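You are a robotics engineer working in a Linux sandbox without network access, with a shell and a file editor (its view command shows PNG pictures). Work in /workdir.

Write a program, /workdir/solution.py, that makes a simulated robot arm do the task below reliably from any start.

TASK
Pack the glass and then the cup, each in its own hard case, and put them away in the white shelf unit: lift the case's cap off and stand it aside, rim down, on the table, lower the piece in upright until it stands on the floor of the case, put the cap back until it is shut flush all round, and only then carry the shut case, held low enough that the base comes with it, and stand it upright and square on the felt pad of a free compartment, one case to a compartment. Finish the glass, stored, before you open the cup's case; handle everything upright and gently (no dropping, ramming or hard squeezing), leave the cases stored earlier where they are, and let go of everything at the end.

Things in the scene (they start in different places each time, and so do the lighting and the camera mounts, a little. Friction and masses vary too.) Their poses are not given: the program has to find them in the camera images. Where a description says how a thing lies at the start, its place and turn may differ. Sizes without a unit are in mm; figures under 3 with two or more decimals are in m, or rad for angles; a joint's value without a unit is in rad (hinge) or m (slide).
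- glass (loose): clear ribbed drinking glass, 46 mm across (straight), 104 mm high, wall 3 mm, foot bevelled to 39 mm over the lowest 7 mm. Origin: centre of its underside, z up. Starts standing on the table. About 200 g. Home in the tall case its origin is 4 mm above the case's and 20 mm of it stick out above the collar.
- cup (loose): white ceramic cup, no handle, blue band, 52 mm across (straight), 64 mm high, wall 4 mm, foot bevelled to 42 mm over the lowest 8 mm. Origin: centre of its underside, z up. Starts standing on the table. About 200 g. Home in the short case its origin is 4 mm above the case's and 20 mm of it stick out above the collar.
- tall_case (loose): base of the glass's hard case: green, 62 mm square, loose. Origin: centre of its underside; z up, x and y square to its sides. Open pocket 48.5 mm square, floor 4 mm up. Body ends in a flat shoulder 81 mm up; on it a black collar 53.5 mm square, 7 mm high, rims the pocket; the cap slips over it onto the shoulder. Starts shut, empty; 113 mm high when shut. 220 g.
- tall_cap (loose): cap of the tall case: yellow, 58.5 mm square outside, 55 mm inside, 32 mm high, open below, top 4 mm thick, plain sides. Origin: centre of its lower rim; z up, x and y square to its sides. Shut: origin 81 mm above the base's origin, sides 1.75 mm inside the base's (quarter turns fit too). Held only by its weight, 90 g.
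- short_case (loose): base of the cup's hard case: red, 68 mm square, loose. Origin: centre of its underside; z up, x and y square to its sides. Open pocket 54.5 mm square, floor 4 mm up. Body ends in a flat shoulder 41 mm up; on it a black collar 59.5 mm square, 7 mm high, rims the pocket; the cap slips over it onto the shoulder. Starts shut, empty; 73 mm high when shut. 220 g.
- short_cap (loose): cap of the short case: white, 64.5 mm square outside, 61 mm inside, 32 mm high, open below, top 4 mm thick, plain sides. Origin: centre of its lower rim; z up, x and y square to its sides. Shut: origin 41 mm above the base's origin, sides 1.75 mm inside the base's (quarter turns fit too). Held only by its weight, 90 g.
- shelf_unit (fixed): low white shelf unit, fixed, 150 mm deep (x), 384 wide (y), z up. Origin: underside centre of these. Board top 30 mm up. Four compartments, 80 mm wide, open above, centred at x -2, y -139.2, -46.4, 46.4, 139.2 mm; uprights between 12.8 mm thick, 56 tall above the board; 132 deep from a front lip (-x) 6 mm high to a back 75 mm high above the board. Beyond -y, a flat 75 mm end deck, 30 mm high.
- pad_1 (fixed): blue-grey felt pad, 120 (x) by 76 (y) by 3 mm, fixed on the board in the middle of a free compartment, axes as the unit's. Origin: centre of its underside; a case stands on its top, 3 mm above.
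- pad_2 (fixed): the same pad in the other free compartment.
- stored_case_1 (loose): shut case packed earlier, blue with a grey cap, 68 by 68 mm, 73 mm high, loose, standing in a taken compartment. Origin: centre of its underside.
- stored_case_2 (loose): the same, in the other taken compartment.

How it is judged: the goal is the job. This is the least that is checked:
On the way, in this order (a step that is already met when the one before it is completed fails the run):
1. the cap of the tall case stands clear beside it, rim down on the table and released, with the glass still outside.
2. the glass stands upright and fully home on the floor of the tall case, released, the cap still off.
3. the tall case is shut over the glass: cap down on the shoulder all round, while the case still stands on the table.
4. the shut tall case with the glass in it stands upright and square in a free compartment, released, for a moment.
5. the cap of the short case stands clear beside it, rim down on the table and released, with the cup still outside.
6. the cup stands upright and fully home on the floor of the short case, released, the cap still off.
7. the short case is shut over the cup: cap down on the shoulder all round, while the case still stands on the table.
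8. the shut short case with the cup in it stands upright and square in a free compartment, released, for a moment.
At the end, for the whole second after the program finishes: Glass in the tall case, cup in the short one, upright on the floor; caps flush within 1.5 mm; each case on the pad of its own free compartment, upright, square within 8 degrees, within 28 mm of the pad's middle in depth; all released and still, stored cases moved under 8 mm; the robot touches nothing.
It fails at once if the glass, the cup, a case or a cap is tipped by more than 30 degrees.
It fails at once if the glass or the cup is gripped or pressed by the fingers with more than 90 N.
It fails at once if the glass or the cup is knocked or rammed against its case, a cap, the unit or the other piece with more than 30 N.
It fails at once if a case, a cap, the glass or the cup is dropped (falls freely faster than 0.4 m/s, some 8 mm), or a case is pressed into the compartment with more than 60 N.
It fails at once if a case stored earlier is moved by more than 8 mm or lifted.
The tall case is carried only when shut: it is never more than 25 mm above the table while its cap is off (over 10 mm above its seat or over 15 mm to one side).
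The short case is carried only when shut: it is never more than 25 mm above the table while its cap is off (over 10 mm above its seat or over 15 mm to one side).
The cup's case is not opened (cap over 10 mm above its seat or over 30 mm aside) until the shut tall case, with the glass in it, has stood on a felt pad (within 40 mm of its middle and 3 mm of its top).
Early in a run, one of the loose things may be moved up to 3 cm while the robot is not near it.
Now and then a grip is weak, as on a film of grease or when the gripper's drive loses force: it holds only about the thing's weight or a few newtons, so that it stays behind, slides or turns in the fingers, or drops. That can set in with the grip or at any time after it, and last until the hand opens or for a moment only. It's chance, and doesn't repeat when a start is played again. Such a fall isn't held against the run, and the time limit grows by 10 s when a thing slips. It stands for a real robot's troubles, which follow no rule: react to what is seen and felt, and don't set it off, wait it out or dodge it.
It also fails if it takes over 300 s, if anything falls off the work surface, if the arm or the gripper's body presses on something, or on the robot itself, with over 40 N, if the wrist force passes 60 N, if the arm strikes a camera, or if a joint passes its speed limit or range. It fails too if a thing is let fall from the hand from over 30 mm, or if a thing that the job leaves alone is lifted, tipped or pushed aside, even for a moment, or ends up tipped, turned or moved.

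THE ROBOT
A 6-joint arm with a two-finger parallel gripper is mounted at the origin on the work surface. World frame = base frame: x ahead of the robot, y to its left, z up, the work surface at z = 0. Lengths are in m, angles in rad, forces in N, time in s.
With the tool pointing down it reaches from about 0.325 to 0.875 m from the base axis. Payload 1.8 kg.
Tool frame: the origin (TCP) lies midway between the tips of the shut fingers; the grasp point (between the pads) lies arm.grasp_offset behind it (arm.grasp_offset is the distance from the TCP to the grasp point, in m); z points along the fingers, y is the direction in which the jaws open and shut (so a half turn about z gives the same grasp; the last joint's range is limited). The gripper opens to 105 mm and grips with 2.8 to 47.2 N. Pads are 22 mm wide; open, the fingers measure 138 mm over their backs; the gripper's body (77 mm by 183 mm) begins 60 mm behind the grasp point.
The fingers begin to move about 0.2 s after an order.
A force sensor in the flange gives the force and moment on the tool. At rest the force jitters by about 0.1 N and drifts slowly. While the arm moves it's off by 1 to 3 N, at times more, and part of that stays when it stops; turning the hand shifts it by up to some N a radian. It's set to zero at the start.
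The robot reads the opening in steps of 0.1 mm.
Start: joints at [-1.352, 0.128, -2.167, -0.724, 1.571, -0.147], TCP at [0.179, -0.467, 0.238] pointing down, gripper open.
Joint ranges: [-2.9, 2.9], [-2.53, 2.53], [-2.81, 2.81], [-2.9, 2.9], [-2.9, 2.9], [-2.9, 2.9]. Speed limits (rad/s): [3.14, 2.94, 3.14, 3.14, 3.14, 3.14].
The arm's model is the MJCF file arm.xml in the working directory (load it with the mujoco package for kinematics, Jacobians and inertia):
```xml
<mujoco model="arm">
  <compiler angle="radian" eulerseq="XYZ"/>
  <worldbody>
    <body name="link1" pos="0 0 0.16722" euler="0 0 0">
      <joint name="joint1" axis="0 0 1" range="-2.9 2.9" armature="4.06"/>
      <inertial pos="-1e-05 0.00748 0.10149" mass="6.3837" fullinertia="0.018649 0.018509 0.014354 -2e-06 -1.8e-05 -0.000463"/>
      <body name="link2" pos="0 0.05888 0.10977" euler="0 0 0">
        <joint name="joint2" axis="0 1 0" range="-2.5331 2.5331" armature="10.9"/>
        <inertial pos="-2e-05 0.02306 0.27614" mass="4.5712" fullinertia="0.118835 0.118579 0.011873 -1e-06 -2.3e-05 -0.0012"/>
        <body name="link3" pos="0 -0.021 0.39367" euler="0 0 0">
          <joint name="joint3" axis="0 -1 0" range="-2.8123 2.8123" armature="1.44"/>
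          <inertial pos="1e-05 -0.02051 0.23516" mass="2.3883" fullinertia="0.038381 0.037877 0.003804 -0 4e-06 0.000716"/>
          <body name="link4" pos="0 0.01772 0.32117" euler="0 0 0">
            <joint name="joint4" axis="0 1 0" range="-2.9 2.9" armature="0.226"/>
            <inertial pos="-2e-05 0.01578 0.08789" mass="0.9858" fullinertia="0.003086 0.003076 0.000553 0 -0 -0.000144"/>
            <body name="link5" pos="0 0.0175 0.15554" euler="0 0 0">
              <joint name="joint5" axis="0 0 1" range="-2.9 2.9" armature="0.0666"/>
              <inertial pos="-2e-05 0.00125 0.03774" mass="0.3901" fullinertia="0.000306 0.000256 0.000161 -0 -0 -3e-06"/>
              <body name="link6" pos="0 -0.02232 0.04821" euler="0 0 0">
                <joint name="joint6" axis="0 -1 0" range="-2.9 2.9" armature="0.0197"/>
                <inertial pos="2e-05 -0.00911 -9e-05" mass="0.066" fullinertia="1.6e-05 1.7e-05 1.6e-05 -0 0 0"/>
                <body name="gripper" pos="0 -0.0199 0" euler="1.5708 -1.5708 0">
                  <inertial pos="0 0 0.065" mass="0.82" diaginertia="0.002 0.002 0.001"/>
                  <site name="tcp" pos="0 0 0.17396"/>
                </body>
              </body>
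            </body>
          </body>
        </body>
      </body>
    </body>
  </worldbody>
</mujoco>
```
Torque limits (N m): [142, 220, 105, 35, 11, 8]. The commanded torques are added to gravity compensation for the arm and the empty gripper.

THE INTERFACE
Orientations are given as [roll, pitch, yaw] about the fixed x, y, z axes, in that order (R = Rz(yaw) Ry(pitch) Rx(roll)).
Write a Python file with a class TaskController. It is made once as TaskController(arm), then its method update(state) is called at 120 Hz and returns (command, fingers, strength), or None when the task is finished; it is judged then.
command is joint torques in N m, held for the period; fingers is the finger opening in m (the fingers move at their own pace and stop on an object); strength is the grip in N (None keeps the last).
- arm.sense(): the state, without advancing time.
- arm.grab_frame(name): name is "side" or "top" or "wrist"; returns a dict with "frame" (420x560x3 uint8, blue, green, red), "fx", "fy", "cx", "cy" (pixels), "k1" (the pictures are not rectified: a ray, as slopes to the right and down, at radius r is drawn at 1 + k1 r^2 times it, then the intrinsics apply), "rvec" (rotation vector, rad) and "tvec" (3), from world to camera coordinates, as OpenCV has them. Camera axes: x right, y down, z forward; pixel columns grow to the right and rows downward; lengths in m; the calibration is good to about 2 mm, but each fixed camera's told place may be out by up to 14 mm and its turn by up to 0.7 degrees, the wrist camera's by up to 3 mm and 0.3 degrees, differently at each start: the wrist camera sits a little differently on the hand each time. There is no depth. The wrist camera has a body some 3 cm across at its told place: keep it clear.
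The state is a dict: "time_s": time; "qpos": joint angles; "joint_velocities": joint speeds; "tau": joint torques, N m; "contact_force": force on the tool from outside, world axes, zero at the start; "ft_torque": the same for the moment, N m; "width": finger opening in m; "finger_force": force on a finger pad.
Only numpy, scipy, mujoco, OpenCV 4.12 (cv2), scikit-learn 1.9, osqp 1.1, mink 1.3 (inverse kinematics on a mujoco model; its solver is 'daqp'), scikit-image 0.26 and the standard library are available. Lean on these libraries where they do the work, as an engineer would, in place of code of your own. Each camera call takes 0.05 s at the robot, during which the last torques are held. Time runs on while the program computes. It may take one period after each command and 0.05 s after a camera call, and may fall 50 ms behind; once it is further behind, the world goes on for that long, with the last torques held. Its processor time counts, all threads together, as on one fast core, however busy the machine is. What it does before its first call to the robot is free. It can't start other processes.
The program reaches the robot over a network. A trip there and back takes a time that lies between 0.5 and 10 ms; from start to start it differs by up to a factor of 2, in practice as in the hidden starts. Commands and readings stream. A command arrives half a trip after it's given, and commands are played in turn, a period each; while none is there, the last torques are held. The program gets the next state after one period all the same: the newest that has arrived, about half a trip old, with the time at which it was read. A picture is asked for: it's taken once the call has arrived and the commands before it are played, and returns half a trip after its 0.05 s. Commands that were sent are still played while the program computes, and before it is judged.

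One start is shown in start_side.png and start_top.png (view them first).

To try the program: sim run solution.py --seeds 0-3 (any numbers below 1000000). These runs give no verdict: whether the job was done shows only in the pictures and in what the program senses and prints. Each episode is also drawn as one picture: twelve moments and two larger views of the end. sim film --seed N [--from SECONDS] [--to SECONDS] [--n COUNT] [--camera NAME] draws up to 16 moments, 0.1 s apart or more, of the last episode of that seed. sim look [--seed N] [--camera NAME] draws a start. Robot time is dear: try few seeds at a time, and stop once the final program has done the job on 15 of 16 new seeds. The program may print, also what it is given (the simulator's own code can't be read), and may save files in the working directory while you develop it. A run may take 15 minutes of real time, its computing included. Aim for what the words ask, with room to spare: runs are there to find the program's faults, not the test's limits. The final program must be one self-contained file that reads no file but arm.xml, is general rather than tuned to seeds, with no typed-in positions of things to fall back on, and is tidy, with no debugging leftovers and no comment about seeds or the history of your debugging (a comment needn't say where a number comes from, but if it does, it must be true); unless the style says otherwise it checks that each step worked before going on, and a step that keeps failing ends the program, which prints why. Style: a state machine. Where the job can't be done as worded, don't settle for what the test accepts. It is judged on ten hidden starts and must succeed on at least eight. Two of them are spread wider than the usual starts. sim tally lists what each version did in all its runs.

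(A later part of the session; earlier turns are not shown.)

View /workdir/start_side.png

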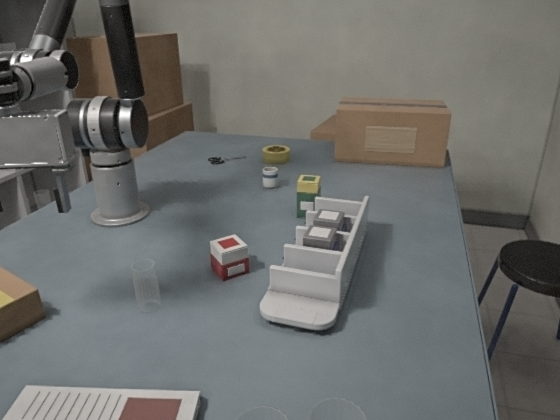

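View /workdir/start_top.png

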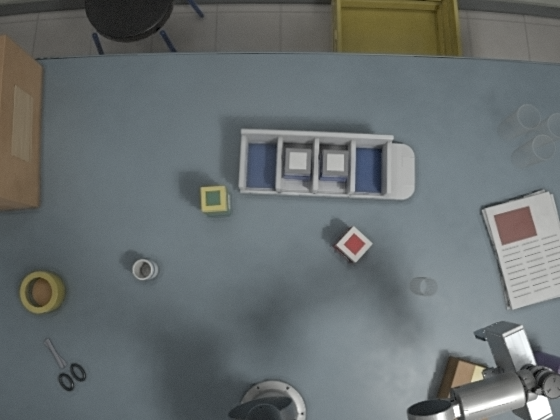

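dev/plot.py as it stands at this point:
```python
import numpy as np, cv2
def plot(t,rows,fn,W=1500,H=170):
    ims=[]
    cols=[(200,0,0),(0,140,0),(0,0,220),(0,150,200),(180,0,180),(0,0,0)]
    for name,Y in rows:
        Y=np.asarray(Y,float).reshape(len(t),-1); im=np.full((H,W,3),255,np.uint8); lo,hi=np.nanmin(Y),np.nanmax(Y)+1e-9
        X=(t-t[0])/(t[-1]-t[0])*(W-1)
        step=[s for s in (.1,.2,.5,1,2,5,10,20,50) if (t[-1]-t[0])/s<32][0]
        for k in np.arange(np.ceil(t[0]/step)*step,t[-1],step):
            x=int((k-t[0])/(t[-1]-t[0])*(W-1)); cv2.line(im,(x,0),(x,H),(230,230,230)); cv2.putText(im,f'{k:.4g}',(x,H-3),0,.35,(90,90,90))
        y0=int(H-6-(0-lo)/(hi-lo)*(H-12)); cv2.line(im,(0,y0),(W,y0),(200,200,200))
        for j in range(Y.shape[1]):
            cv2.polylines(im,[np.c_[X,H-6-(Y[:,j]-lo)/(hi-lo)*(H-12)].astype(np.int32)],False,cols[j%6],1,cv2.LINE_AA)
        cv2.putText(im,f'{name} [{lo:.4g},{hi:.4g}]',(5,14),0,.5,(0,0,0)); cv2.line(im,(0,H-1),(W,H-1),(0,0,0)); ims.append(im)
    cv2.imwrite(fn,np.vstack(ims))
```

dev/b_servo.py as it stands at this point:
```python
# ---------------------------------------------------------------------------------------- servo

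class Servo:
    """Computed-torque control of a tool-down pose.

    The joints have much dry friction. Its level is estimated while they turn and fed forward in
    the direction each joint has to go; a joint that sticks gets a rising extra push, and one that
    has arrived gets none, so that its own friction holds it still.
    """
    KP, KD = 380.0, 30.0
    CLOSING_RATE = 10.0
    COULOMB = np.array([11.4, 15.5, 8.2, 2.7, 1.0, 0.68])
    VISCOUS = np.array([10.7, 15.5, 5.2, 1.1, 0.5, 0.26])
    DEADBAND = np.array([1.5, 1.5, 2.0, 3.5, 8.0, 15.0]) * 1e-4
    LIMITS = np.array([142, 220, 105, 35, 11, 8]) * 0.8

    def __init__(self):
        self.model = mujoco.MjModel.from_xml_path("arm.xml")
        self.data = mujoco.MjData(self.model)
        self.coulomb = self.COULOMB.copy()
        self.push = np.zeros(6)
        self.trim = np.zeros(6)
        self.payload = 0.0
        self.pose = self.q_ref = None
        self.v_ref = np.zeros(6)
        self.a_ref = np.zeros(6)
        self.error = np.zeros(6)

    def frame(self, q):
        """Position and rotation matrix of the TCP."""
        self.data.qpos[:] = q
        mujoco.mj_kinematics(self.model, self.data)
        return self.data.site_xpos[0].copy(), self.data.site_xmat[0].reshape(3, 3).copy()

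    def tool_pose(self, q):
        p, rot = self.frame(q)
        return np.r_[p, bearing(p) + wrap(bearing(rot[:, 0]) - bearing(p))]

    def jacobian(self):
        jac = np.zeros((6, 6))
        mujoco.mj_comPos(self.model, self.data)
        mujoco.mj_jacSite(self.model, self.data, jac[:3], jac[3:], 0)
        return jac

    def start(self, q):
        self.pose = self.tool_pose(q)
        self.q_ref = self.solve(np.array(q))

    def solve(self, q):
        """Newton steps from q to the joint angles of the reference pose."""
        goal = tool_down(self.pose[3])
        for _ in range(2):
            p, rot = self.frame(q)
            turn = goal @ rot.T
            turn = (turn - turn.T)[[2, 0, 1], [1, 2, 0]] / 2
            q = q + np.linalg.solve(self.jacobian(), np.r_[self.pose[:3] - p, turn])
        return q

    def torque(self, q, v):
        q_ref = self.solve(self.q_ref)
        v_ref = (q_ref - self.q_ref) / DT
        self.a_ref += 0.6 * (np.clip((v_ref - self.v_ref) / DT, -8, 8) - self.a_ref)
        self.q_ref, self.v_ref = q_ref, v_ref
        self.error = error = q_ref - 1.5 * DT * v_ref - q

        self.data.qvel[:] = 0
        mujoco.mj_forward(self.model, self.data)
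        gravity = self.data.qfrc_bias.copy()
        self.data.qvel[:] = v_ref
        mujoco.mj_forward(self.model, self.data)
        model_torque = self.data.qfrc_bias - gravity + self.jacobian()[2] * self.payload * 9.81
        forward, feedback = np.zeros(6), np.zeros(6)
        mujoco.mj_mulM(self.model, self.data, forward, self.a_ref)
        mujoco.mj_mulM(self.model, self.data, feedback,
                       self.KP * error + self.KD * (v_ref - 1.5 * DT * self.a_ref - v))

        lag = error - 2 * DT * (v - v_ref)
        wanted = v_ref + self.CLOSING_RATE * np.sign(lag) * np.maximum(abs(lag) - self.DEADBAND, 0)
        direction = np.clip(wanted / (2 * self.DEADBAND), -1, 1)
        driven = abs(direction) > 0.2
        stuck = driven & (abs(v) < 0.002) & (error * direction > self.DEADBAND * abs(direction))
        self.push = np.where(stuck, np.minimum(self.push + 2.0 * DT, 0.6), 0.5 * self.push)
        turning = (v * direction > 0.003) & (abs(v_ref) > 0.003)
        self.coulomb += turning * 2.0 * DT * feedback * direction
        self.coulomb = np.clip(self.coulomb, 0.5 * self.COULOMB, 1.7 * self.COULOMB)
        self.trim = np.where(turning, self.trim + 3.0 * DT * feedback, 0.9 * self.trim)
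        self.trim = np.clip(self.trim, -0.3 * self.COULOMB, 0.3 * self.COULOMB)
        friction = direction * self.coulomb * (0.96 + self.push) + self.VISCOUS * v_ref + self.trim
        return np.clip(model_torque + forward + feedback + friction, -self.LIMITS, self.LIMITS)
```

```bash
cd /workdir; cat > dev/d_scene.py <<'E'
# ---------------------------------------------------------------------------------------- scene

CAP_HEIGHT, COLLAR_HEIGHT, CASE_FLOOR, STICK_OUT = 32 * MM, 7 * MM, 4 * MM, 20 * MM
PAD_TOP = 33 * MM
BAY_X, BAY_Y = -2 * MM, np.array([-139.2, -46.4, 46.4, 139.2]) * MM
UPRIGHT_Y = np.arange(-2, 3) * 92.8 * MM
REACH = 0.335, 0.86
QUARTER_TURN = np.arange(0, QUARTER, 0.05)


def yellowness(bgr):
    return (np.minimum(bgr[..., 1], bgr[..., 2]) - bgr[..., 0]) / (bgr.sum(-1) + 30)


def redness(bgr):
    return (bgr[..., 2] - np.maximum(bgr[..., 0], bgr[..., 1])) / (bgr.sum(-1) + 30)


def blueness(bgr):
    return (bgr[..., 0] - np.maximum(bgr[..., 1], bgr[..., 2])) / (bgr.sum(-1) + 30)


@dataclass(eq=False)
class Thing:
    name: str
    size: float
    height: float
    mass: float
    outline: Outline
    round: bool = False
    contrast: float = 4.0       # weakest edge, in grey levels per pixel, that counts on it
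    pose: np.ndarray = None
    seen: float = -np.inf

    @property
    def top(self):
        return self.pose[2] + self.height

    def prism(self, pose, level, slack=0.0):
        half = self.size / 2
        if self.round:
            return Prism(pose[0], pose[1], pose[3], 0, 0, level, half + slack)
        return Prism(pose[0], pose[1], pose[3], half, half, level, slack)


class Kit:
    """A piece with the base and the cap of its case; sizes in mm."""

    def __init__(self, name, side, shoulder, piece, diameter, height, wall, contrast, tint):
        side, diameter, height = side * MM, diameter * MM, height * MM
        self.name, self.shoulder, self.tint = name, shoulder * MM, tint
        collar, cap = self.shoulder + COLLAR_HEIGHT, side - 3.5 * MM
        self.base = Thing(f"{name} case", side, collar, 0.22, Outline.square(side, self.shoulder)
                          + Outline.square(side - 8.5 * MM, collar)
                          + Outline.square(side - 13.5 * MM, collar))
        self.cap = Thing(f"{name} cap", cap, CAP_HEIGHT, 0.09, Outline.square(cap, CAP_HEIGHT))
        self.piece = Thing(piece, diameter, height, 0.2, Outline.circle(diameter, height)
                           + Outline.circle(diameter - 2 * wall * MM, height), True, contrast)
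        self.things = self.base, self.cap, self.piece
        self.loaded = False
        self.bay = None

    def spot_cap(self, view):
        """Where the shut case's cap is in an overall picture, going by its border and label colours."""
        step, z = 2 * MM, self.shoulder + CAP_HEIGHT
        centre, x, y, cells = work_area(step)
        tint = self.tint(view.plan_view(centre, z, cells, step)[0]).astype(np.float32)
        ticks = np.arange(-15, 16) * step
        radius = np.hypot(*np.meshgrid(ticks, ticks)) / self.cap.size
        label, border = radius < 0.28, (radius > 0.38) & (radius < 0.5)
        score = cv2.filter2D(tint, -1, label / label.sum() - border / border.sum())
        score = np.where(in_work_area(x, y), score, -1)
        best = np.unravel_index(score.argmax(), score.shape)
        return np.array([x[best], y[best], self.shoulder, 0])

    def cap_colours_match(self, views, pose):
        for view in views:
            label, border = (view.colour_at(Outline.square(k * self.cap.size, CAP_HEIGHT).placed(pose).points)
                             for k in (0.4, 0.8))
            if label is not None and border is not None:
                if self.tint(label) - self.tint(border) > 0.06 and border.sum() > 1.1 * label.sum():
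                    return True
        return False


def work_area(step):
    """Centre, cell coordinates and half size in cells of a square grid over the table ahead."""
    centre, cells = np.array([0.45, 0.0, 0.0]), int(0.56 / step)
    ticks = np.arange(-cells, cells + 1) * step
    return centre, *np.meshgrid(centre[0] + ticks, ticks, indexing="ij"), cells


def in_work_area(x, y):
    return (np.hypot(x, y) > 0.28) & (np.hypot(x, y) < 0.8) & (abs(y) < np.minimum(0.54, 2.4 * x))


class Shelf:
    def __init__(self, view):
        """Find the unit, and which bays are free, in an overall picture."""
        lines = [Outline.line([x * MM, -0.2, 0.105], [x * MM, 0.2, 0.105], 24) for x in (64, 75)]
        for y in UPRIGHT_Y:
            lines += [Outline.line([-0.075, y + d, 0.086], [0.05, y + d, 0.086], 10)
                      for d in (-6.4 * MM, 6.4 * MM)]
            lines.append(Outline.line([-0.075, y - 4 * MM, 0.086], [-0.075, y + 4 * MM, 0.086], 3))
        self.outline = sum(lines[1:], lines[0])
        centre, x, y, cells = work_area(4 * MM)
        blue = blueness(view.plan_view(centre, PAD_TOP, cells, 4 * MM)[0]).astype(np.float32)
        blue = np.where(in_work_area(x, y), cv2.blur(blue, (15, 11)), -1)
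        pad = np.unravel_index(blue.argmax(), blue.shape)
        pose, = search([view], self.outline, [x[pad], y[pad], 0], 0.18, np.arange(-0.8, 0.8, 0.025),
                       3 * MM, 8.0)
        self.pose = fit([view], self.outline, pose).pose
        felt = [blueness(view.colour_at(Outline.square(0.03, 0).placed(self.bay(i)).points)) for i in range(4)]
        self.free = sorted(np.argsort(felt)[2:].tolist())

    def refine(self, views):
        yaws = self.pose[3] + np.arange(-0.04, 0.041, 0.008)
        pose, = search(views, self.outline, self.pose, 0.035, yaws, 1.5 * MM, 6.0)
        found = fit(views, self.outline, pose, contrast=3.0)
        self.pose = found.pose
        return found.support

    def bay(self, index):
        return shifted(self.pose, BAY_X, BAY_Y[index], PAD_TOP)

    def prisms(self):
        parts = [(0, 0, 75, 192, 33), (0, -229.5, 75, 37.5, 30), (-71.5, 0, 3.5, 192, 36),
                 (69.5, 0, 5.5, 196, 105)]
        parts += [(0, y / MM, 75, 6.4, 86) for y in UPRIGHT_Y]
        parts += [(-2, BAY_Y[i] / MM, 55, 38, 106) for i in range(4) if i not in self.free]
        return [Prism(*shifted(self.pose, x * MM, y * MM)[[0, 1, 3]], hx * MM, hy * MM, top * MM)
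                for x, y, hx, hy, top in parts]


# ------------------------------------------------------------------------------------- planning

@dataclass
class Prism:
    """A rectangular footprint grown by `radius`. For an obstacle `level` is the height of its top;
    for a part of the hand, given in the hand's level frame, that of its underside above the TCP."""
    x: float
    y: float
    yaw: float
    half_x: float
    half_y: float
    level: float
    radius: float = 0.0

    def gap(self, poses, other):
        """Level gap between this part of the hand, at each pose, and an obstacle."""
        x, y, _, yaw = poses.T
        dx = other.x - (x + self.x * np.cos(yaw) - self.y * np.sin(yaw))
        dy = other.y - (y + self.x * np.sin(yaw) + self.y * np.cos(yaw))
        yaw = yaw + self.yaw
        c, s = abs(np.cos(yaw - other.yaw)), abs(np.sin(yaw - other.yaw))
        gaps = []
        for a, b, axis in ((self, other, yaw), (other, self, other.yaw)):
            along = abs(dx * np.cos(axis) + dy * np.sin(axis)) - a.half_x - c * b.half_x - s * b.half_y
            across = abs(dy * np.cos(axis) - dx * np.sin(axis)) - a.half_y - s * b.half_x - c * b.half_y
            gaps.append(np.hypot(np.maximum(along, 0), np.maximum(across, 0))
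                        + np.minimum(np.maximum(along, across), 0))
        return np.maximum(*gaps) - self.radius - other.radius


def hand_parts(opening):
    finger = opening / 2 + 8.25 * MM
    return [Prism(0, finger, 0, 12 * MM, 8.25 * MM, 0), Prism(0, -finger, 0, 12 * MM, 8.25 * MM, 0),
            Prism(0, 0, 0, 38.5 * MM, 91.5 * MM, 71.5 * MM), Prism(68 * MM, 17 * MM, 0, 0, 0, 0.135, 0.022)]


def floor_heights(poses, parts, obstacles, margin):
    """For each pose, the TCP height below which a part would be within `margin` of an obstacle."""
    poses = np.atleast_2d(poses)
    return np.max([np.where(p.gap(poses, o) < margin, o.level - p.level, -p.level)
                   for p in parts for o in obstacles], 0)


def clearances(poses, parts, obstacles):
    """For each pose, the least level gap to the obstacles that reach up to the parts."""
    poses = np.atleast_2d(poses)
    return np.min([np.where(o.level + 2 * MM > poses[:, 2] + p.level, p.gap(poses, o), 1.0)
                   for p in parts for o in obstacles], 0)


def wrist_turn(poses):
    """About how far the last joint is from the middle of its range."""
    return abs(poses[..., 3] - bearing(poses.T) + 0.15)


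def facing_out(point, yaw):
    """The yaw, by whole turns, nearest the direction from the arm's base to the point."""
    return bearing(point) + wrap(yaw - bearing(point))


def arc_path(start, goal):
    """Level path that keeps out of the unreachable ground near the arm's base."""
    u = np.linspace(0, 1, 80)
    r = np.hypot(*start[:2]) * (1 - u) + np.hypot(*goal[:2]) * u
    angle = bearing(start) * (1 - u) + bearing(goal) * u
    return np.c_[r * np.cos(angle), r * np.sin(angle)]


def detour_path(start, goal, obstacles):
    """Level path that goes round the obstacles where there is room to."""
    step = 0.01
    _, x, y, _ = work_area(step)
    cells = np.c_[x.ravel(), y.ravel(), np.zeros((x.size, 2))]
    gap = clearances(cells, [Prism(0, 0, 0, 0, 0, 0)], obstacles).reshape(x.shape)
    cost = 1 + 25 * np.clip(1 - gap / 0.085, 0, 1) ** 2 + 1e4 * np.maximum(REACH[0] + 0.02 - np.hypot(x, y), 0)
    ends = [np.clip(np.rint((p[:2] - [x[0, 0], y[0, 0]]) / step).astype(int), 0, len(x) - 1) for p in (start, goal)]
    route = tuple(np.transpose(route_through_array(cost, *ends)[0]))
    return smoothed(np.vstack([start[:2], np.c_[x[route], y[route]][1:-1], goal[:2]]), 0.03)


def smoothed(points, sigma):
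    """The polyline, evenly resampled and with its corners rounded; its ends stay put."""
    along = np.r_[0, np.cumsum(np.linalg.norm(np.diff(points, axis=0), axis=1) + 1e-9)]
    ticks = np.linspace(0, along[-1], 200)
    even = np.column_stack([np.interp(ticks, along, column) for column in points.T])
    padded = np.pad(even, ((199, 199), (0, 0)), "reflect", reflect_type="odd")
    return ndimage.gaussian_filter1d(padded, min(sigma / ticks[1], 45), axis=0)[199:-199]


def lifted_path(level_path, start, goal, lowest, parts, obstacles, margin):
    """Poses from start to goal along a level path, as low as `lowest` and the obstacles allow.

    The path rises straight up at the start and comes straight down at the goal where it has to.
    """
    u = np.linspace(0, 1, len(level_path))
    turn = np.interp(u, [0, 1], [p[3] - bearing(p) for p in (start, goal)])
    poses = np.c_[level_path, 0 * u, bearing(level_path.T) + turn]
    need = np.maximum(floor_heights(poses, parts, obstacles, margin) + margin, lowest)
    need[[0, -1]] = np.maximum(need[[0, -1]], [start[2], goal[2]])
    along = np.r_[0, np.cumsum(np.linalg.norm(np.diff(poses * [1, 1, 0, 0.05], axis=0), axis=1))]
    poses[:, 2] = (need - 1.5 * abs(along - along[:, None])).max(1)
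    return poses


def timed(path, speed, acceleration):
    """Reference poses, one per period, along a path of poses, starting and ending at rest."""
    scale = np.array([1, 1, 1, 0.2])
    path = path * scale
    along = np.r_[0, np.cumsum(np.linalg.norm(np.diff(path, axis=0), axis=1) + 1e-9)]
    ramp = max(min(speed / acceleration, np.sqrt(along[-1] / acceleration)), 0.15)
    rate = np.convolve(np.ones(int(max(along[-1] / speed, ramp) / DT) + 1), np.hanning(int(1.4 * ramp / DT)))
    return CubicSpline(along, path)(np.cumsum(rate) / rate.sum() * along[-1]) / scale


E
cat > dev/e_task.py <<'E'
# -------------------------------------------------------------------------------- state machine

class State(Enum):
    SPOT = auto()           # find the cases and the shelf unit from above
    CALIBRATE = auto()      # calibrate the wrist camera on the tall case's cap
    SURVEY = auto()         # find everything with the wrist camera
    CHECK = auto()          # look at the case in hand and decide what it needs next
    OPEN = auto()           # stand the cap aside
    LOAD = auto()           # lower the piece into the case
    SHUT = auto()           # put the cap on
    STORE = auto()          # stand the case on a free pad
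    RECOVER = auto()        # free the hand after a setback
    DONE = auto()
    FAILED = auto()


class Setback(Exception):
    """A step did not go as planned."""


class TaskController:
    MAX_TRIES = 5
    TIME_LIMIT = 292.0
    OPEN_WIDE = 0.105
    CARRY_HEIGHT = 28 * MM      # low, but a thing that slips leaves the fingers before it lands
    LOOK_HEIGHT = 45 * MM

    def __init__(self, arm):
        self.arm = arm
        self.servo = Servo()
        self.kits = [
            Kit("tall", 62, 81, "glass", 46, 104, 3, contrast=1.2, tint=lambda bgr: -yellowness(bgr)),
            Kit("short", 68, 41, "cup", 52, 64, 4, contrast=5.0, tint=redness)]
        self.todo = deque(self.kits)
        self.shelf = None
        self.calibration = np.zeros(8)
        self.opening, self.strength = self.OPEN_WIDE, 10.0
        self.held = []              # the things in the hand; the first is the one the camera sees
        self.offsets = {}           # their poses in the hand's level frame
        self.grip_width = None
        self.first_sight = None
        self.forces = deque(maxlen=24)
        self.resting = False
        self.tries = Counter()
        self.now = None
        self.machine = self.run()

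    def update(self, state):
        if self.now is None:
            self.servo.start(state["qpos"])
        self.now = state
        self.forces.append(np.array(state["contact_force"]))
        if next(self.machine, State.DONE) is State.DONE:
            return None
        torque = self.servo.torque(np.array(state["qpos"]), np.array(state["joint_velocities"]))
        return self.servo.load if self.resting else torque, self.opening, self.strength

    def run(self):
        handlers = {
            State.SPOT: self.spot, State.CALIBRATE: self.calibrate_wrist, State.SURVEY: self.survey,
            State.CHECK: self.check, State.OPEN: self.open_case, State.LOAD: self.load_piece,
            State.SHUT: self.shut_case, State.STORE: self.store_case, State.RECOVER: self.recover}
        state, reason = State.SPOT, "its check did not pass"
        while state in handlers:
            step = self.kit.name, state
            self.tries[step] += 1
            if self.tries[step] > self.MAX_TRIES * (4 if state in (State.CHECK, State.RECOVER) else 1):
                self.say(f"giving up: {state.name} keeps failing for the {self.kit.name} case ({reason})")
                state = State.FAILED
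            elif self.time > self.TIME_LIMIT and state is not State.RECOVER:
                self.say("giving up: out of time")
                state = State.FAILED
            else:
                self.say(f"{state.name} ({self.kit.name} case)")
                try:
                    state = yield from handlers[state]()
                except Setback as setback:
                    reason = str(setback)
                    self.say(f"setback: {reason}")
                    if state is State.CHECK:
                        self.tries[step] += 3
                    state = State.SPOT if self.kits[0].piece.pose is None else State.RECOVER
        if state is State.DONE:
            self.say("done: both cases are packed and stored")

    def say(self, text):
        print(f"{self.time:6.1f} s  {text}")

    @property
    def time(self):
        return self.now["time_s"]

    @property
    def kit(self):
        return self.todo[0]

    @property
    def pose(self):
        return self.servo.pose

    @property
    def things(self):
        return [thing for kit in self.kits for thing in kit.things if thing.pose is not None]

    # States

    def spot(self):
        view = yield from self.snap("top")
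        self.shelf = Shelf(view)
        for kit in self.kits:
            found = self.match(kit.cap, [view], kit.spot_cap(view), 0.012)
            if found is None:
                yield from self.travel(np.array([0.2, -0.42, 0.25, -1.1]))
                raise Setback(f"the {kit.name} case is not in the overhead picture")
            kit.cap.pose, kit.base.pose = found.pose, at_height(found.pose, 0)
        return State.CALIBRATE

    def calibrate_wrist(self):
        cap = self.kit.cap
        views, poses, radius = [], [], 0.06
        for turn, ahead, aside, above in ((-1.3, 0.11, 0.05, 0.11), (-1.3, 0.03, 0.0, 0.035), (0.0, 0.09, -0.04, 0.035),
                                          (1.3, 0.03, 0.0, 0.035), (1.3, 0.03, 0.0, 0.13)):
            spot = np.r_[cap.pose[:2], cap.top + above, bearing(cap.pose) + turn]
            yield from self.travel(shifted(spot, -ahead, -aside))
            views.append((yield from self.snap()))
            found = self.match(cap, views[-1:], cap.pose, radius)
            if found is None:
                raise Setback("the tall cap is not in the wrist picture")
            cap.pose, radius = found.pose, 0.04
            if poses:
                cap.pose[3] = poses[0][3] + wrap(cap.pose[3] - poses[0][3], QUARTER)
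            poses.append(cap.pose)
        change, pose, residual = calibrate(views, cap.outline, poses)
        if residual > 0.3:
            raise Setback(f"the wrist camera's calibration is off by {residual:.1f} pixels")
        self.calibration = change
        cap.pose, self.kit.base.pose = pose, at_height(pose, 0)
        return State.SURVEY

    def survey(self):
        views = yield from self.sweep()
        if self.shelf.refine(views) < 0.4:
            raise Setback("the shelf unit is not where the overhead picture showed it")
        for kit in reversed(self.kits):
            found = self.match(kit.cap, views, kit.cap.pose, 0.06)
            if found is None:
                raise Setback(f"the {kit.name} case is not in the wrist pictures")
            kit.cap.pose, kit.base.pose = found.pose, at_height(found.pose, 0)
        for kit in reversed(self.kits):
            self.find_anywhere(kit.piece, views)
        return State.CHECK

    def check(self):
        """Decide, from what the case looks like now, which step is due."""
        kit = self.kit
        base, cap, piece = kit.things
        views = yield from self.observe(base, kit.shoulder + CAP_HEIGHT)
        lid = self.find_cap_on_case(views)
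        if lid is not None:
            lift = lid.pose[2] - base.pose[2] - kit.shoulder
            flush = abs(lift) + cap.size * np.linalg.norm(lid.tilt) / 2 < 2 * MM
            self.note(cap, lid.pose)
            if flush:
                cap.pose = fit(views, cap.outline, at_height(lid.pose, lid.pose[2] - lift)).pose
                self.note(base, at_height(cap.pose, base.pose[2]))
            if not (kit.loaded and flush):
                return State.OPEN
            self.note(piece, shifted(base.pose, z=CASE_FLOOR))
            if not self.on_its_pad():
                return State.STORE
            return (yield from self.finish_kit())
        self.find_base(views)
        rim = self.match(piece, views, shifted(base.pose, z=CASE_FLOOR), 4 * MM, free=(0, 1, 2))
        kit.loaded = rim is not None and abs(rim.pose[2] - base.pose[2] - CASE_FLOOR) < 2.5 * MM
        if kit.loaded:
            self.note(piece, at_height(rim.pose, base.pose[2] + CASE_FLOOR))
            return State.SHUT
        return State.LOAD if self.tries[kit.name, "parked"] else State.OPEN

    def open_case(self):
        kit = self.kit
        base, cap, _ = kit.things
        if self.time - cap.seen > 1.0:
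            yield from self.locate(cap)
        yield from self.pick([cap], cap, 10 * MM, 12.0)
        on_case = distance(cap.pose, base.pose) < base.size
        clear = base.pose[2] + base.height + (STICK_OUT if kit.loaded else 0) + 6 * MM
        yield from self.lift(max(clear * on_case, self.CARRY_HEIGHT))
        yield from self.carry(shifted(self.parking_spot(), z=self.CARRY_HEIGHT))
        yield from self.set_down(0.0)
        yield from self.locate(cap)
        self.tries[kit.name, "parked"] += 1
        return State.CHECK

    def load_piece(self):
        base, _, piece = self.kit.things
        yield from self.locate(piece)
        yield from self.pick([piece], piece, piece.height - STICK_OUT + 4 * MM, 14.0)
        yield from self.lift(max(piece.pose[2] + 10 * MM, self.CARRY_HEIGHT))
        yield from self.bring_over_case(CASE_FLOOR, base.height + 8 * MM)
        yield from self.lower(base.top - 10 * MM, 0.015, give=True)
        yield from self.set_down(base.pose[2] + CASE_FLOOR, give=True)
        return State.CHECK

    def shut_case(self):
        kit = self.kit
        base, cap, piece = kit.things
        yield from self.locate(cap)
        yield from self.pick([cap], cap, 10 * MM, 14.0)
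        yield from self.lift(cap.pose[2] + self.CARRY_HEIGHT)
        yield from self.bring_over_case(kit.shoulder, base.height + STICK_OUT + 8 * MM)
        yield from self.lower(base.top + 3 * MM, 0.025)
        centred, seat = self.pose.copy(), base.pose[2] + kit.shoulder
        ring = [(np.cos(a), np.sin(a)) for a in np.pi / 4 * np.array([0, 4, 2, 6, 1, 5, 3, 7])]
        for x, y in np.vstack([[0, 0], 0.9 * MM * np.array(ring), 1.8 * MM * np.array(ring)]):
            yield from self.move(shifted(centred, x, y), 0.02)
            touched = yield from self.lower(seat - 2 * MM, 0.008)
            if not touched or self.underside() < seat + 2 * MM:
                yield from self.release()
                return State.CHECK
            yield from self.move(at_height(self.pose, centred[2]), 0.02)
        raise Setback("the cap does not go over the collar")

    def store_case(self):
        kit = self.kit
        base, cap, piece = kit.things
        if kit.bay is None:
            kit.bay = self.choose_bay()
        bay = self.shelf.bay(kit.bay)
        yield from self.pick([cap, base, piece], base, kit.shoulder - 20 * MM, 28.0)
        yield from self.lift(base.pose[2] + self.CARRY_HEIGHT)
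        inside = self.hand_poses(base, bay, (-1, 1))
        inside = inside[np.argmin(wrist_turn(inside) + 0.3 * abs(inside[:, 3] - self.pose[3]))]
        entry = shifted(inside, z=11 * MM)
        entry[:2] -= 0.135 * rot_z(bay[3])[:2, 0]
        yield from self.carry(entry)
        self.check_hold((yield from self.snap()))
        yield from self.follow(lifted_path(np.linspace(entry[:2], inside[:2], 60), self.pose, shifted(inside, z=11 * MM),
                                           entry[2], self.parts(), self.obstacles(), 3 * MM), 0.09, 8.0)
        yield from self.set_down(PAD_TOP)
        return State.CHECK

    def recover(self):
        """Put down what is still in the hand, or take in that it is gone, and back off."""
        self.grip_width = None
        yield from self.brake()
        yield from self.pause(0.5)
        if self.held and self.now["width"] > self.held[0].size - 6 * MM:
            yield from self.put_down_nearby()
        else:
            yield from self.release()
        return State.CHECK

    def finish_kit(self):
        if len(self.todo) > 1:
            self.todo.popleft()
            return State.CHECK
        yield from self.move(shifted(self.pose, z=0.04), 0.2)
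        return State.DONE

    # Seeing

    def snap(self, camera="wrist"):
        """A picture with the arm at rest. Its friction holds it while the picture is worked on."""
        yield from self.settle()
        self.resting = True
        for _ in range(5):
            yield
        shot = self.arm.grab_frame(camera)
        self.resting = False
        if camera != "wrist":
            return View(shot)
        view = View(shot, self.servo.frame(self.now["qpos"]), self.now["width"])
        view.correct(self.calibration)
        return view

    def sweep(self):
        """Wrist pictures of the ground before the shelf unit and of the unit."""
        stops = [np.array([0.5 * np.cos(a), 0.5 * np.sin(a), 0.24, a]) for a in (-0.7, -0.25, 0.25, 0.7)]
        stops += [shifted(self.shelf.pose, -0.05, y, 0.21) for y in (-0.08, 0.08)]
        stops.sort(key=bearing, reverse=bool(bearing(self.pose) > 0))
        views = []
        for stop in stops:
            yield from self.travel(stop)
            views.append((yield from self.snap()))
        return views

    def observe(self, thing, height):
        """Two close wrist pictures, some way apart, of the place where the thing was last known."""
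        turn = np.clip(wrap(self.pose[3] - bearing(self.pose)), -1.7, 1.7)
        if distance(self.pose, thing.pose) > 0.12:
            turn = 0.0 if np.hypot(*thing.pose[:2]) > REACH[0] + 0.08 else 1.5
        above = np.r_[thing.pose[:2], thing.pose[2] + height + self.LOOK_HEIGHT, bearing(thing.pose) + turn]
        stops = sorted((shifted(above, -ahead) for ahead in (0.015, 0.08)), key=lambda p: distance(p, self.pose))
        views = []
        for stop in stops:
            yield from self.travel(stop)
            views.append((yield from self.snap()))
        self.update_neighbours(views)
        return views

    def match(self, thing, views, near, radius, free=None):
        """The thing's fit within `radius` of a pose and at its height, or None if it is not there."""
        yaws = [0.0] if thing.round else QUARTER_TURN
        free = free or ((0, 1) if thing.round else (0, 1, 3))
        kit = next(kit for kit in self.kits if thing in kit.things)
        starts = search(views, thing.outline, near, radius, yaws, MM, 1.5 * thing.contrast, count=3)
        fits = [fit(views, thing.outline, start, free, thing.contrast) for start in starts]
        fits = [f for f in fits if f.support > 0.5 and f.points > 0.45 * len(thing.outline.points)
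                and (thing is not kit.cap or kit.cap_colours_match(views, f.pose))]
        return max(fits, key=lambda f: f.points, default=None)

    def note(self, thing, pose):
        thing.pose, thing.seen = pose, self.time

    def update_neighbours(self, views):
        """Follow any untouched thing in view that has been moved since it was last seen."""
        for kit in self.todo:
            waiting = [kit.piece] if not self.tries[kit.name, State.LOAD] else []
            for thing in waiting + ([kit.cap] if kit is not self.kit else []):
                if all(v.shows(v.project(thing.outline.placed(thing.pose).points)).mean() < 0.8 for v in views):
                    continue
                found = self.match(thing, views, thing.pose, 0.036)
                if found is not None:
                    self.note(thing, found.pose)
                    if thing is kit.cap:
                        self.note(kit.base, at_height(found.pose, 0))

    def find_anywhere(self, thing, views):
        """Search the whole table, apart from the ground that the other things stand on."""
        others = self.obstacles(but=[thing], slack=0)

        def vacant(x, y):
            cells = np.c_[x.ravel(), y.ravel(), np.zeros((x.size, 2))][::1]
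            free = clearances(cells, [Prism(0, 0, 0, 0, 0, 0)], others).reshape(x.shape)
            return in_work_area(x, y) & (free > thing.size / 2 - 4 * MM)

        yaws = [0.0] if thing.round else np.arange(0, QUARTER, 0.13)
        starts = search(views, thing.outline, work_area(MM)[0], 0.56, yaws, 2 * MM, 1.5 * thing.contrast, vacant, 6)
        fits = [self.match(thing, views, start, 4 * MM) for start in starts]
        found = max(filter(None, fits), key=lambda f: f.points, default=None)
        if found is None:
            raise Setback(f"the {thing.name} is nowhere to be seen standing on the table")
        thing.pose = found.pose

    def locate(self, thing):
        """Measure a cap's or a piece's pose from close by, searching further afield if need be."""
        for last_chance in (False, True):
            views = yield from self.observe(thing, thing.height)
            for z in sorted({0.0, thing.pose[2]}):
                found = self.match(thing, views, at_height(thing.pose, z), 0.06)
                if found is not None:
                    return self.note(thing, found.pose)
            if not last_chance:
                self.find_anywhere(thing, (yield from self.sweep()))
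        raise Setback(f"the {thing.name} is not where it was seen")

    def find_cap_on_case(self, views):
        kit = self.kit
        fits = [self.match(kit.cap, views, shifted(kit.base.pose, z=kit.shoulder + lift), 0.045, range(6))
                for lift in (0, COLLAR_HEIGHT, 16 * MM, COLLAR_HEIGHT + STICK_OUT)]
        return max(filter(None, fits), key=lambda f: f.points, default=None)

    def find_base(self, views):
        base = self.kit.base
        found = self.match(base, views, base.pose, 0.045)
        if found is None:
            raise Setback(f"the {base.name} is not standing where it was")
        self.note(base, found.pose)

    def on_its_pad(self):
        if self.kit.bay is None:
            return False
        bay, pose = self.shelf.bay(self.kit.bay), self.kit.base.pose
        x, y, z = (pose - bay)[:3] @ rot_z(bay[3])
        return abs(x) < 0.015 and abs(y) < 0.01 and abs(z) < 2 * MM and abs(wrap(pose[3] - bay[3], QUARTER)) < 0.08

    def sight_held(self, view):
        thing = self.held[0]
        free = (0, 1, 2) if thing.round else range(6)
        found = fit([view], thing.outline, self.held_pose(thing), free, thing.contrast, (6, 3, 2, 1.5))
        hand = self.hand_pose()
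        return found, np.r_[(found.pose - hand)[:3] @ rot_z(hand[3]), found.pose[3] - hand[3],
                            found.tilt @ rot_z(hand[3])[:2, :2]]

    def check_hold(self, view):
        """The held thing must sit in the hand as it did when it was gripped."""
        found, sight = self.sight_held(view)
        change = sight - self.first_sight
        if found.support < 0.3 or np.linalg.norm(change[:3]) > 2 * MM or np.linalg.norm(change[3:]) > 0.04:
            raise Setback(f"the {self.held[0].name} has shifted in the hand")

    # Planning

    def obstacles(self, but=(), slack=0.03):
        """Everything but the held things; what has not been seen lately may have been moved."""
        return self.shelf.prisms() + [
            thing.prism(thing.pose, thing.top, slack * (self.time - thing.seen > 12 and thing.pose[2] != PAD_TOP))
            for thing in self.things if thing not in self.held and thing not in but]

    def parts(self, extra=0.0):
        opening = self.now["width"] + extra
        return hand_parts(opening) + [t.prism(self.offsets[t], self.offsets[t][2]) for t in self.held]

    def hand_pose(self):
        return self.servo.tool_pose(self.now["qpos"])

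    def held_pose(self, thing):
        return shifted(self.hand_pose(), *self.offsets[thing])

    def underside(self):
        return self.hand_pose()[2] + min(self.offsets[thing][2] for thing in self.held)

    def hand_poses(self, thing, goal, quarters):
        """Hand poses that put a held thing at `goal`, turned by the given numbers of quarter turns."""
        offset = self.offsets[thing]
        poses = [np.r_[goal[:3], facing_out(goal, goal[3] - wrap(offset[3], QUARTER) + k * QUARTER)] for k in quarters]
        return np.array([shifted(pose, *-offset[:3]) for pose in poses])

    def hand_cost(self, poses, parts, obstacles):
        """Lower for poses with room round the hand, the wrist mid-range and little turning to get there."""
        room = clearances(poses, parts, obstacles)
        turning = abs(wrap(poses[:, 3] - bearing(poses.T) - self.pose[3] + bearing(self.pose)))
        return (np.maximum(0.02 - room, 0) / MM + 0.4 * wrist_turn(poses) + 0.5 * turning
                + 100 * (wrist_turn(poses) > 2.3) + 100 * (room < MM))

    def parking_spot(self):
        """Hand pose that stands the held cap on open table beside its case."""
        base, cap, piece = self.kit.things
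        around = np.arange(0, 2 * np.pi, 0.26)
        spots = [np.r_[base.pose[:2] + r * np.array([np.cos(a), np.sin(a)]), 0]
                 for r in (0.125, 0.15, 0.18, 0.22) for a in around]
        poses = np.vstack([self.hand_poses(cap, np.r_[spot, bearing(spot)], (-1, 0, 1)) for spot in spots])
        obstacles = self.obstacles()
        room = clearances(poses, [cap.prism(self.offsets[cap], self.offsets[cap][2])], obstacles)
        reach = np.hypot(poses[:, 0], poses[:, 1])
        cost = (self.hand_cost(poses, self.parts(0.03), obstacles) + np.maximum(0.06 - room, 0) * 300
                + 40 * distance(poses.T, base.pose) + 30 * np.maximum(abs(poses[:, 1]) - 0.3, 0)
                + 100 * ((reach < REACH[0] + 0.03) | (reach > 0.7) | (abs(bearing(poses.T)) > 0.9)))
        return poses[cost.argmin()]

    def choose_bay(self):
        """The free bay with the most room before it; of equals, the nearer."""
        free = [i for i in self.shelf.free if i not in [kit.bay for kit in self.kits]]
        entries = np.array([at_height(shifted(self.shelf.bay(i), -0.135), 0.04) for i in free])
        others = [t.prism(t.pose, t.top) for t in self.things if t not in self.kit.things]
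        room = clearances(entries, [Prism(0, 0, 0, 0.06, 0.04, 0)], others)
        return free[np.argmin(distance(entries.T, self.kit.base.pose) - 20 * np.minimum(room, 0.045))]

    # Handling

    def pick(self, things, gripped, height, strength):
        """Grip `gripped` at a height above its underside; `things` come with it."""
        yaws = np.arange(0, 2 * np.pi, np.pi / 12) if gripped.round else gripped.pose[3] + QUARTER * np.arange(4)
        poses = np.array([np.r_[gripped.pose[:2], gripped.pose[2] + height, facing_out(gripped.pose, yaw)]
                          for yaw in yaws])
        own = things + ([self.kit.base, self.kit.piece] if distance(gripped.pose, self.kit.base.pose) < 0.03 else [])
        obstacles = self.obstacles(own, slack=0)
        openings = gripped.size + np.array([0.02, 0.012, 0.007])
        costs = np.array([self.hand_cost(poses, hand_parts(w), obstacles) + 6 * i for i, w in enumerate(openings)])
        i, j = np.unravel_index(costs.argmin(), costs.shape)
        if costs[i, j] > 100:
            raise Setback(f"there is no room to grip the {gripped.name}")
        self.opening, grasp = openings[i], poses[j]
        yield from self.travel(at_height(grasp, max(thing.top for thing in things) + 0.02), exact=True)
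        yield from self.move(grasp, 0.08, 6.0)
        yield from self.settle()
        self.opening, self.strength = gripped.size - 0.012, 5.0
        yield from self.fingers_still()
        self.strength = strength
        yield from self.pause(0.35)
        self.held = things
        self.offsets = {t: np.array([0, 0, t.pose[2] - self.hand_pose()[2], 0]) for t in things}
        if abs(self.now["width"] - gripped.size) > 2.5 * MM:
            self.held = []
            raise Setback(f"the fingers did not close squarely on the {gripped.name}")
        view = yield from self.snap()
        seen, hand = things[0], self.hand_pose()
        found = fit([view], seen.outline, self.held_pose(seen), (0, 1) if seen.round else (0, 1, 3), seen.contrast)
        if found.support > 0.4:
            for thing in things:
                self.offsets[thing][0] = ((found.pose - hand)[:3] @ rot_z(hand[3]))[0]
        self.first_sight = self.sight_held(view)[1]
        self.grip_width = self.now["width"]

    def lift(self, height):
        """Raise the held things' underside to a height, and see that they came along."""
        self.servo.payload = sum(thing.mass for thing in self.held)
        yield from self.move(shifted(self.pose, z=height - self.underside()), 0.06, 12.0)
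        self.check_hold((yield from self.snap()))

    def carry(self, goal):
        obstacles = self.obstacles()
        lowest = self.CARRY_HEIGHT + self.hand_pose()[2] - self.underside()
        path = lifted_path(detour_path(self.pose, goal, obstacles), self.pose, goal, lowest,
                           self.parts(), obstacles, 6 * MM)
        yield from self.follow(path, 0.16, 14.0)

    def bring_over_case(self, seat, clearance):
        """Carry the held thing to a stop beside the case, measure both again, and move it over the case."""
        base, thing = self.kit.base, self.held[0]
        quarters = np.arange(0, 4, 1 / 6) if thing.round else np.arange(4)
        seated = self.hand_poses(thing, shifted(base.pose, z=seat), quarters)
        room = self.hand_cost(seated, self.parts(0.012), self.obstacles(self.kit.things, slack=0))
        best = None
        for side in (0.0, -0.6, 0.6):
            stops = np.array([shifted(p, -0.085 * np.cos(side), -0.085 * np.sin(side)) for p in seated])
            ground = clearances(stops * [1, 1, 0, 1], self.parts(0.012), self.obstacles([base], slack=0))
            cost = (room + abs(side) + 5 * distance(stops.T, self.pose) + 150 * np.clip(0.02 - ground, 0, 0.04)
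                    + 50 * (np.hypot(stops[:, 0], stops[:, 1]) < REACH[0]))
            if best is None or cost.min() < best[0]:
                best = cost.min(), stops[cost.argmin()]
        yield from self.carry(shifted(best[1], z=clearance - seat))
        view = yield from self.snap()
        self.check_hold(view)
        self.find_base([view])
        over = self.hand_poses(thing, shifted(base.pose, z=clearance), quarters)
        over = over[abs(over[:, 3] - self.pose[3]).argmin()]
        yield from self.move(at_height(over, self.pose[2]), 0.12, 8.0)
        yield from self.move(over, 0.08, 6.0)
        yield from self.settle()

    def lower(self, height, speed, give=False):
        """Lower the held things' underside to a height; stop and return True if they touch first.

        With `give` the hand yields to sideways forces on the way.
        """
        yield from self.pause(0.12)
        tare = self.force(12)
        goal = shifted(self.pose, z=height - self.underside())
        aside = np.zeros(4)
        for pose in timed(np.array([self.pose, goal]), speed, 0.3):
            force = self.force(4) - tare
            if force[2] > 3.0 + 40 * speed:
                self.servo.pose = at_height(self.pose, self.hand_pose()[2])
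                return True
            push = np.hypot(*force[:2])
            if give and push > 2.5:
                aside[:2] += force[:2] / push * min(push - 2.5, 3) * 1.5 * MM * DT
            self.servo.pose = pose + aside
            yield from self.tick()
        return False

    def set_down(self, level, give=False):
        """Lower the held things until they stand, and let go."""
        touched = yield from self.lower(level + 4 * MM, 0.04, give)
        if not touched:
            yield from self.lower(level - 3 * MM, 0.007, give)
        elif self.underside() > level + 8 * MM:
            raise Setback(f"the {self.held[0].name} met something on the way down")
        yield from self.release()

    def put_down_nearby(self):
        """Stand what the hand holds on the nearest open ground, feeling for it slowly."""
        yield from self.lower(-3 * MM, 0.015)
        yield from self.release()

    def release(self):
        self.grip_width = None
        for thing in self.held:
            thing.pose, thing.seen = self.held_pose(thing), self.time
        if self.held:
            level = self.underside()
            for thing in self.held:
                thing.pose[2] -= level - min((0.0, CASE_FLOOR, PAD_TOP, self.kit.shoulder), key=lambda z: abs(z - level))
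            self.opening = max(thing.size for thing in self.held) + 0.01
            top = max(thing.top for thing in self.held)
        else:
            top = self.pose[2]
        self.held, self.servo.payload = [], 0.0
        yield from self.fingers_still()
        yield from self.move(at_height(self.pose, max(top, self.pose[2]) + 0.015), 0.12)

    # Moving

    def force(self, count):
        return np.mean(list(self.forces)[-count:], 0)

    def tick(self):
        """One control period, watching the grip."""
        yield
        if self.grip_width is not None and self.now["width"] < self.grip_width - 1.5 * MM:
            raise Setback(f"the {self.held[0].name} slipped from the fingers")

    def pause(self, seconds):
        for _ in range(int(seconds / DT)):
            yield from self.tick()

    def settle(self):
        for _ in range(int(0.8 / DT)):
            yield from self.tick()
            if (abs(self.servo.error) < 2.5 * Servo.DEADBAND).all() and abs(self.now["joint_velocities"]).max() < 0.004:
                return

    def fingers_still(self):
        yield from self.pause(0.3)
        widths = deque(maxlen=12)
        for _ in range(int(2.0 / DT)):
            widths.append(self.now["width"])
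            if len(widths) == widths.maxlen and np.ptp(widths) < 0.15 * MM:
                return
            yield

    def run_path(self, path, speed, force_limit):
        if abs(path - path[0]).max() < 0.02 * MM:
            return
        tare = self.force(12)
        for pose in timed(path, speed, 0.5 if self.held else 0.9):
            self.servo.velocity, self.servo.pose = (pose - self.pose) / DT, pose
            yield from self.tick()
            if np.linalg.norm(self.force(6) - tare) > force_limit:
                raise Setback("the hand met something")
        self.servo.velocity = np.zeros(4)

    def move(self, goal, speed, force_limit=20.0):
        yield from self.run_path(np.array([self.pose, goal]), speed, force_limit)

    def follow(self, path, speed, force_limit):
        """Move along a path, straight up to its start first."""
        yield from self.move(path[0], min(speed, 0.2), force_limit)
        yield from self.run_path(smoothed(path * [1, 1, 1, 0.2], 6 * MM) / [1, 1, 1, 0.2], speed, force_limit)

    def travel(self, goal, exact=False):
        """Move the empty hand over everything to a pose or, unless `exact`, to a safe one close to it."""
        if not exact:
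            self.opening = self.OPEN_WIDE
            goal = np.r_[goal[:2] * np.clip(np.hypot(*goal[:2]), *REACH) / np.hypot(*goal[:2]), goal[2:]]
        lowest = np.linspace(self.pose[2], goal[2], 80)
        path = lifted_path(arc_path(self.pose, goal), self.pose, goal, lowest,
                           hand_parts(self.OPEN_WIDE) + [Prism(0, 0, 0, 0.012, 0.05, 0)], self.obstacles(), 0.014)
        yield from self.follow(path, 0.36, 20.0)
        if exact:
            yield from self.move(goal, 0.15, 8.0)

    def brake(self):
        for share in np.linspace(1, 0, 16):
            self.servo.pose = self.pose + share * self.servo.velocity * DT
            yield
        self.servo.velocity = np.zeros(4)
E
python - <<'E'
s=open('/workdir/dev/b_servo.py').read()
s=s.replace("        model_torque = self.data.qfrc_bias - gravity + self.jacobian()[2] * self.payload * 9.81\n","        self.load = self.jacobian()[2] * self.payload * 9.81\n        model_torque = self.data.qfrc_bias - gravity + self.load\n")
s=s.replace("        self.payload = 0.0\n","        self.payload = 0.0\n        self.load = np.zeros(6)\n        self.velocity = np.zeros(4)\n")
open('/workdir/dev/b_servo.py','w').write(s)
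E
cat > dev/z_debug.py <<'E'


import pickle, os, traceback, time as _time
np.set_printoptions(precision=2, suppress=True, linewidth=170)
_Base = TaskController
class TaskController(_Base):
    def __init__(s, arm):
        super().__init__(arm); s.L=[]; s.F=[]; s.M=[]
    def say(s,t):
        super().say(t); s.M.append((s.time,t))
    def dbg(s,t): s.M.append((s.time,'    '+t))
    def snap(s,camera='wrist'):
        v=yield from super().snap(camera)
        s.F.append(dict(shot=v.shot,tool=v.tool,w=s.now['width'],t=s.time,cal=s.calibration.copy(),cam=camera,held=[t.name for t in s.held],
            poses={t.name:(s.held_pose(t) if t in s.held else t.pose.copy()) for t in s.things},shelf=s.shelf and s.shelf.pose.copy()))
        v.n=len(s.F)-1
        return v
    def match(s,thing,views,near,radius,free=None,**k):
        r=super().match(thing,views,near,radius,free,**k)
        s.dbg(f'match {thing.name} {[v.n for v in views]} near {np.array(near[:3])*1e3} -> '+('None' if r is None else f'{r.pose*[1e3,1e3,1e3,57.3]} tilt {r.tilt*57.3} sup {r.support:.2f} n {r.points}'))
        return r
    def sight_held(s,view,*a):
        f,x=super().sight_held(view,*a); s.dbg(f'sight {s.held[0].name} [{view.n}] {x*[1e3,1e3,1e3,57.3,57.3,57.3]} sup {f.support:.2f} n {f.points} w {s.now["width"]*1e3:.1f} ff {s.now["finger_force"]:.1f} off {s.offsets[s.held[0]]*1e3}'); return f,x
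    def lower(s,h,speed,*a,**k):
        r=yield from super().lower(h,speed,*a,**k); s.dbg(f'lower to {h*1e3:.1f} touched {r} at {s.underside()*1e3:.2f}'); return r
    def update(s,st):
        try: r=super().update(st)
        except Exception:
            print(traceback.format_exc()); r=None
        if r is not None:
            s.L.append(np.r_[st['time_s'],s.pose,s.hand_pose(),st['contact_force'],st['ft_torque'],st['width'],st['finger_force'],s.opening,s.strength,s.servo.error,st['qpos'],len(s.held)])
        if r is None or (s.time>297 and not hasattr(s,'sv')) or len(s.L)%600==0:
            if s.time>297: s.sv=1
            key=f"{s.F[0]['shot']['fx']:.3f}" if s.F else 'x'
            if not hasattr(s,'nf'): s.nf=s.nl=0; open(f'data/r{key}.pkl','wb').close(); print('log',key)
            with open(f'data/r{key}.pkl','ab') as f: pickle.dump((s.L[s.nl:],s.F[s.nf:],s.M),f)
            s.nl,s.nf=len(s.L),len(s.F)
            if r is None: print('cal',s.calibration*1e3,'fric',s.servo.coulomb)
        return r
E
cat > dev/build.sh <<'E'
cd /workdir; cat dev/[a-e]_*.py > solution.py; cat solution.py dev/z_debug.py > dbg.py
E
cat > dev/lib.py <<'E'
import sys,pickle,time;sys.path.insert(0,'/workdir/dev')
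exec(open('/workdir/solution.py').read())
from plot import plot
np.set_printoptions(precision=2,suppress=True,linewidth=170)
def load(key):
    L,F=[],[]
    with open(f'/workdir/data/r{key}.pkl','rb') as f:
        while True:
            try: l,fr,M=pickle.load(f)
            except EOFError: break
            L+=l;F+=fr
    return np.array(L),F,M
def view(f,cal=None):
    v=View(f['shot'],f['tool'],f['w'])
    if f['tool'] is not None: v.correct(f['cal'] if cal is None else cal)
    return v
def sheet(ims,n=3,fn='m.png'):
    ims=list(ims);ims+=[ims[0]*0]*(-len(ims)%n);cv2.imwrite(fn,np.vstack([np.hstack(ims[i:i+n]) for i in range(0,len(ims),n)]))
def frames(F,idx,n=3):
    ims=[]
    for i in idx:
        im=F[i]['shot']['frame'].copy();cv2.putText(im,f"{i} t={F[i]['t']:.1f}",(5,410),0,.6,(0,255,255));ims.append(im)
    sheet(ims,n)
def trace(L,a,b):
    L=L[(L[:,0]>a)&(L[:,0]<b)]
    plot(L[:,0],[('z',L[:,[3,7]]),('xy',L[:,5:7]-L[0,5:7]),('err mm',np.clip((L[:,1:4]-L[:,5:8])*1e3,-2,2)),('F',L[:,9:12]),('T',L[:,12:15]),('w',L[:,[15,17]]),('ff',L[:,[16,18]])],'p.png')
def msgs(M,a=0,b=999):
    for t,m in M:
        if a<=t<=b: print(f'{t:6.1f} {m}')
E
sh dev/build.sh; time sim run dbg.py --seeds 0
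```

```text
seed 0: stopped at 162.28 s: the program stopped with an error, or used up its computing time (162.28 s, 6.93 s of it while the program computed)
  peaks (forces smoothed over 0.04 s; joint_speed as a share of its limit): {'wrist_N': 11.13, 'joint_speed': 0.66}
  printed:
    Traceback (most recent call last):
      File "/workdir/dbg.py", line 1296, in update
        with open(f'data/r{key}.pkl','ab') as f: pickle.dump((s.L[s.nl:],s.F[s.nf:],s.M),f)
                                                 ~~~~~~~~~~~^^^^^^^^^^^^^^^^^^^^^^^^^^^^^^^
    OSError: [Errno 27] File too large
       0.0 s  SPOT (tall case)
       0.4 s  CALIBRATE (tall case)
    log 460.883
       7.5 s  setback: the wrist camera's calibration is off by 0.3 pixels
       7.5 s  SPOT (tall case)
       7.7 s  CALIBRATE (tall case)
      15.3 s  setback: the wrist camera's calibration is off by 0.3 pixels
      15.3 s  SPOT (tall case)
      15.5 s  CALIBRATE (tall case)
      23.3 s  SURVEY (tall case)
      30.3 s  setback: the shelf unit is not where the overhead picture showed it
      30.3 s  SPOT (tall case)
      30.6 s  CALIBRATE (tall case)
      39.0 s  setback: the wrist camera's calibration is off by 0.4 pixels
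      39.0 s  SPOT (tall case)
      39.1 s  CALIBRATE (tall case)
      46.8 s  SURVEY (tall case)
      53.8 s  CHECK (tall case)
      59.8 s  OPEN (tall case)
      62.9 s  setback: the tall cap has shifted in the hand
      62.9 s  RECOVER (tall case)
      66.5 s  CHECK (tall case)
      68.1 s  OPEN (tall case)
      77.2 s  CHECK (tall case)
      79.2 s  LOAD (tall case)
      99.8 s  setback: the glass met something on the way down
      99.8 s  RECOVER (tall case)
     101.7 s  CHECK (tall case)
     103.0 s  LOAD (tall case)
     108.8 s  setback: the glass has shifted in the hand
     108.8 s  RECOVER (tall case)
     112.7 s  CHECK (tall case)
     114.2 s  SHUT (tall case)
     123.6 s  setback: the tall cap has shifted in the hand
     123.6 s  RECOVER (tall case)
     133.3 s  CHECK (tall case)
     135.4 s  SHUT (tall case)
     147.2 s  CHECK (tall case)
     148.8 s  OPEN (tall case)
     159.1 s  CHECK (tall case)
     160.9 s  LOAD (tall case)
seed 0 drawn, picture: /workdir/pics/film_2_0.png
1 run

real	3m29.742s
user	0m0.045s
sys	0m0.008s
```

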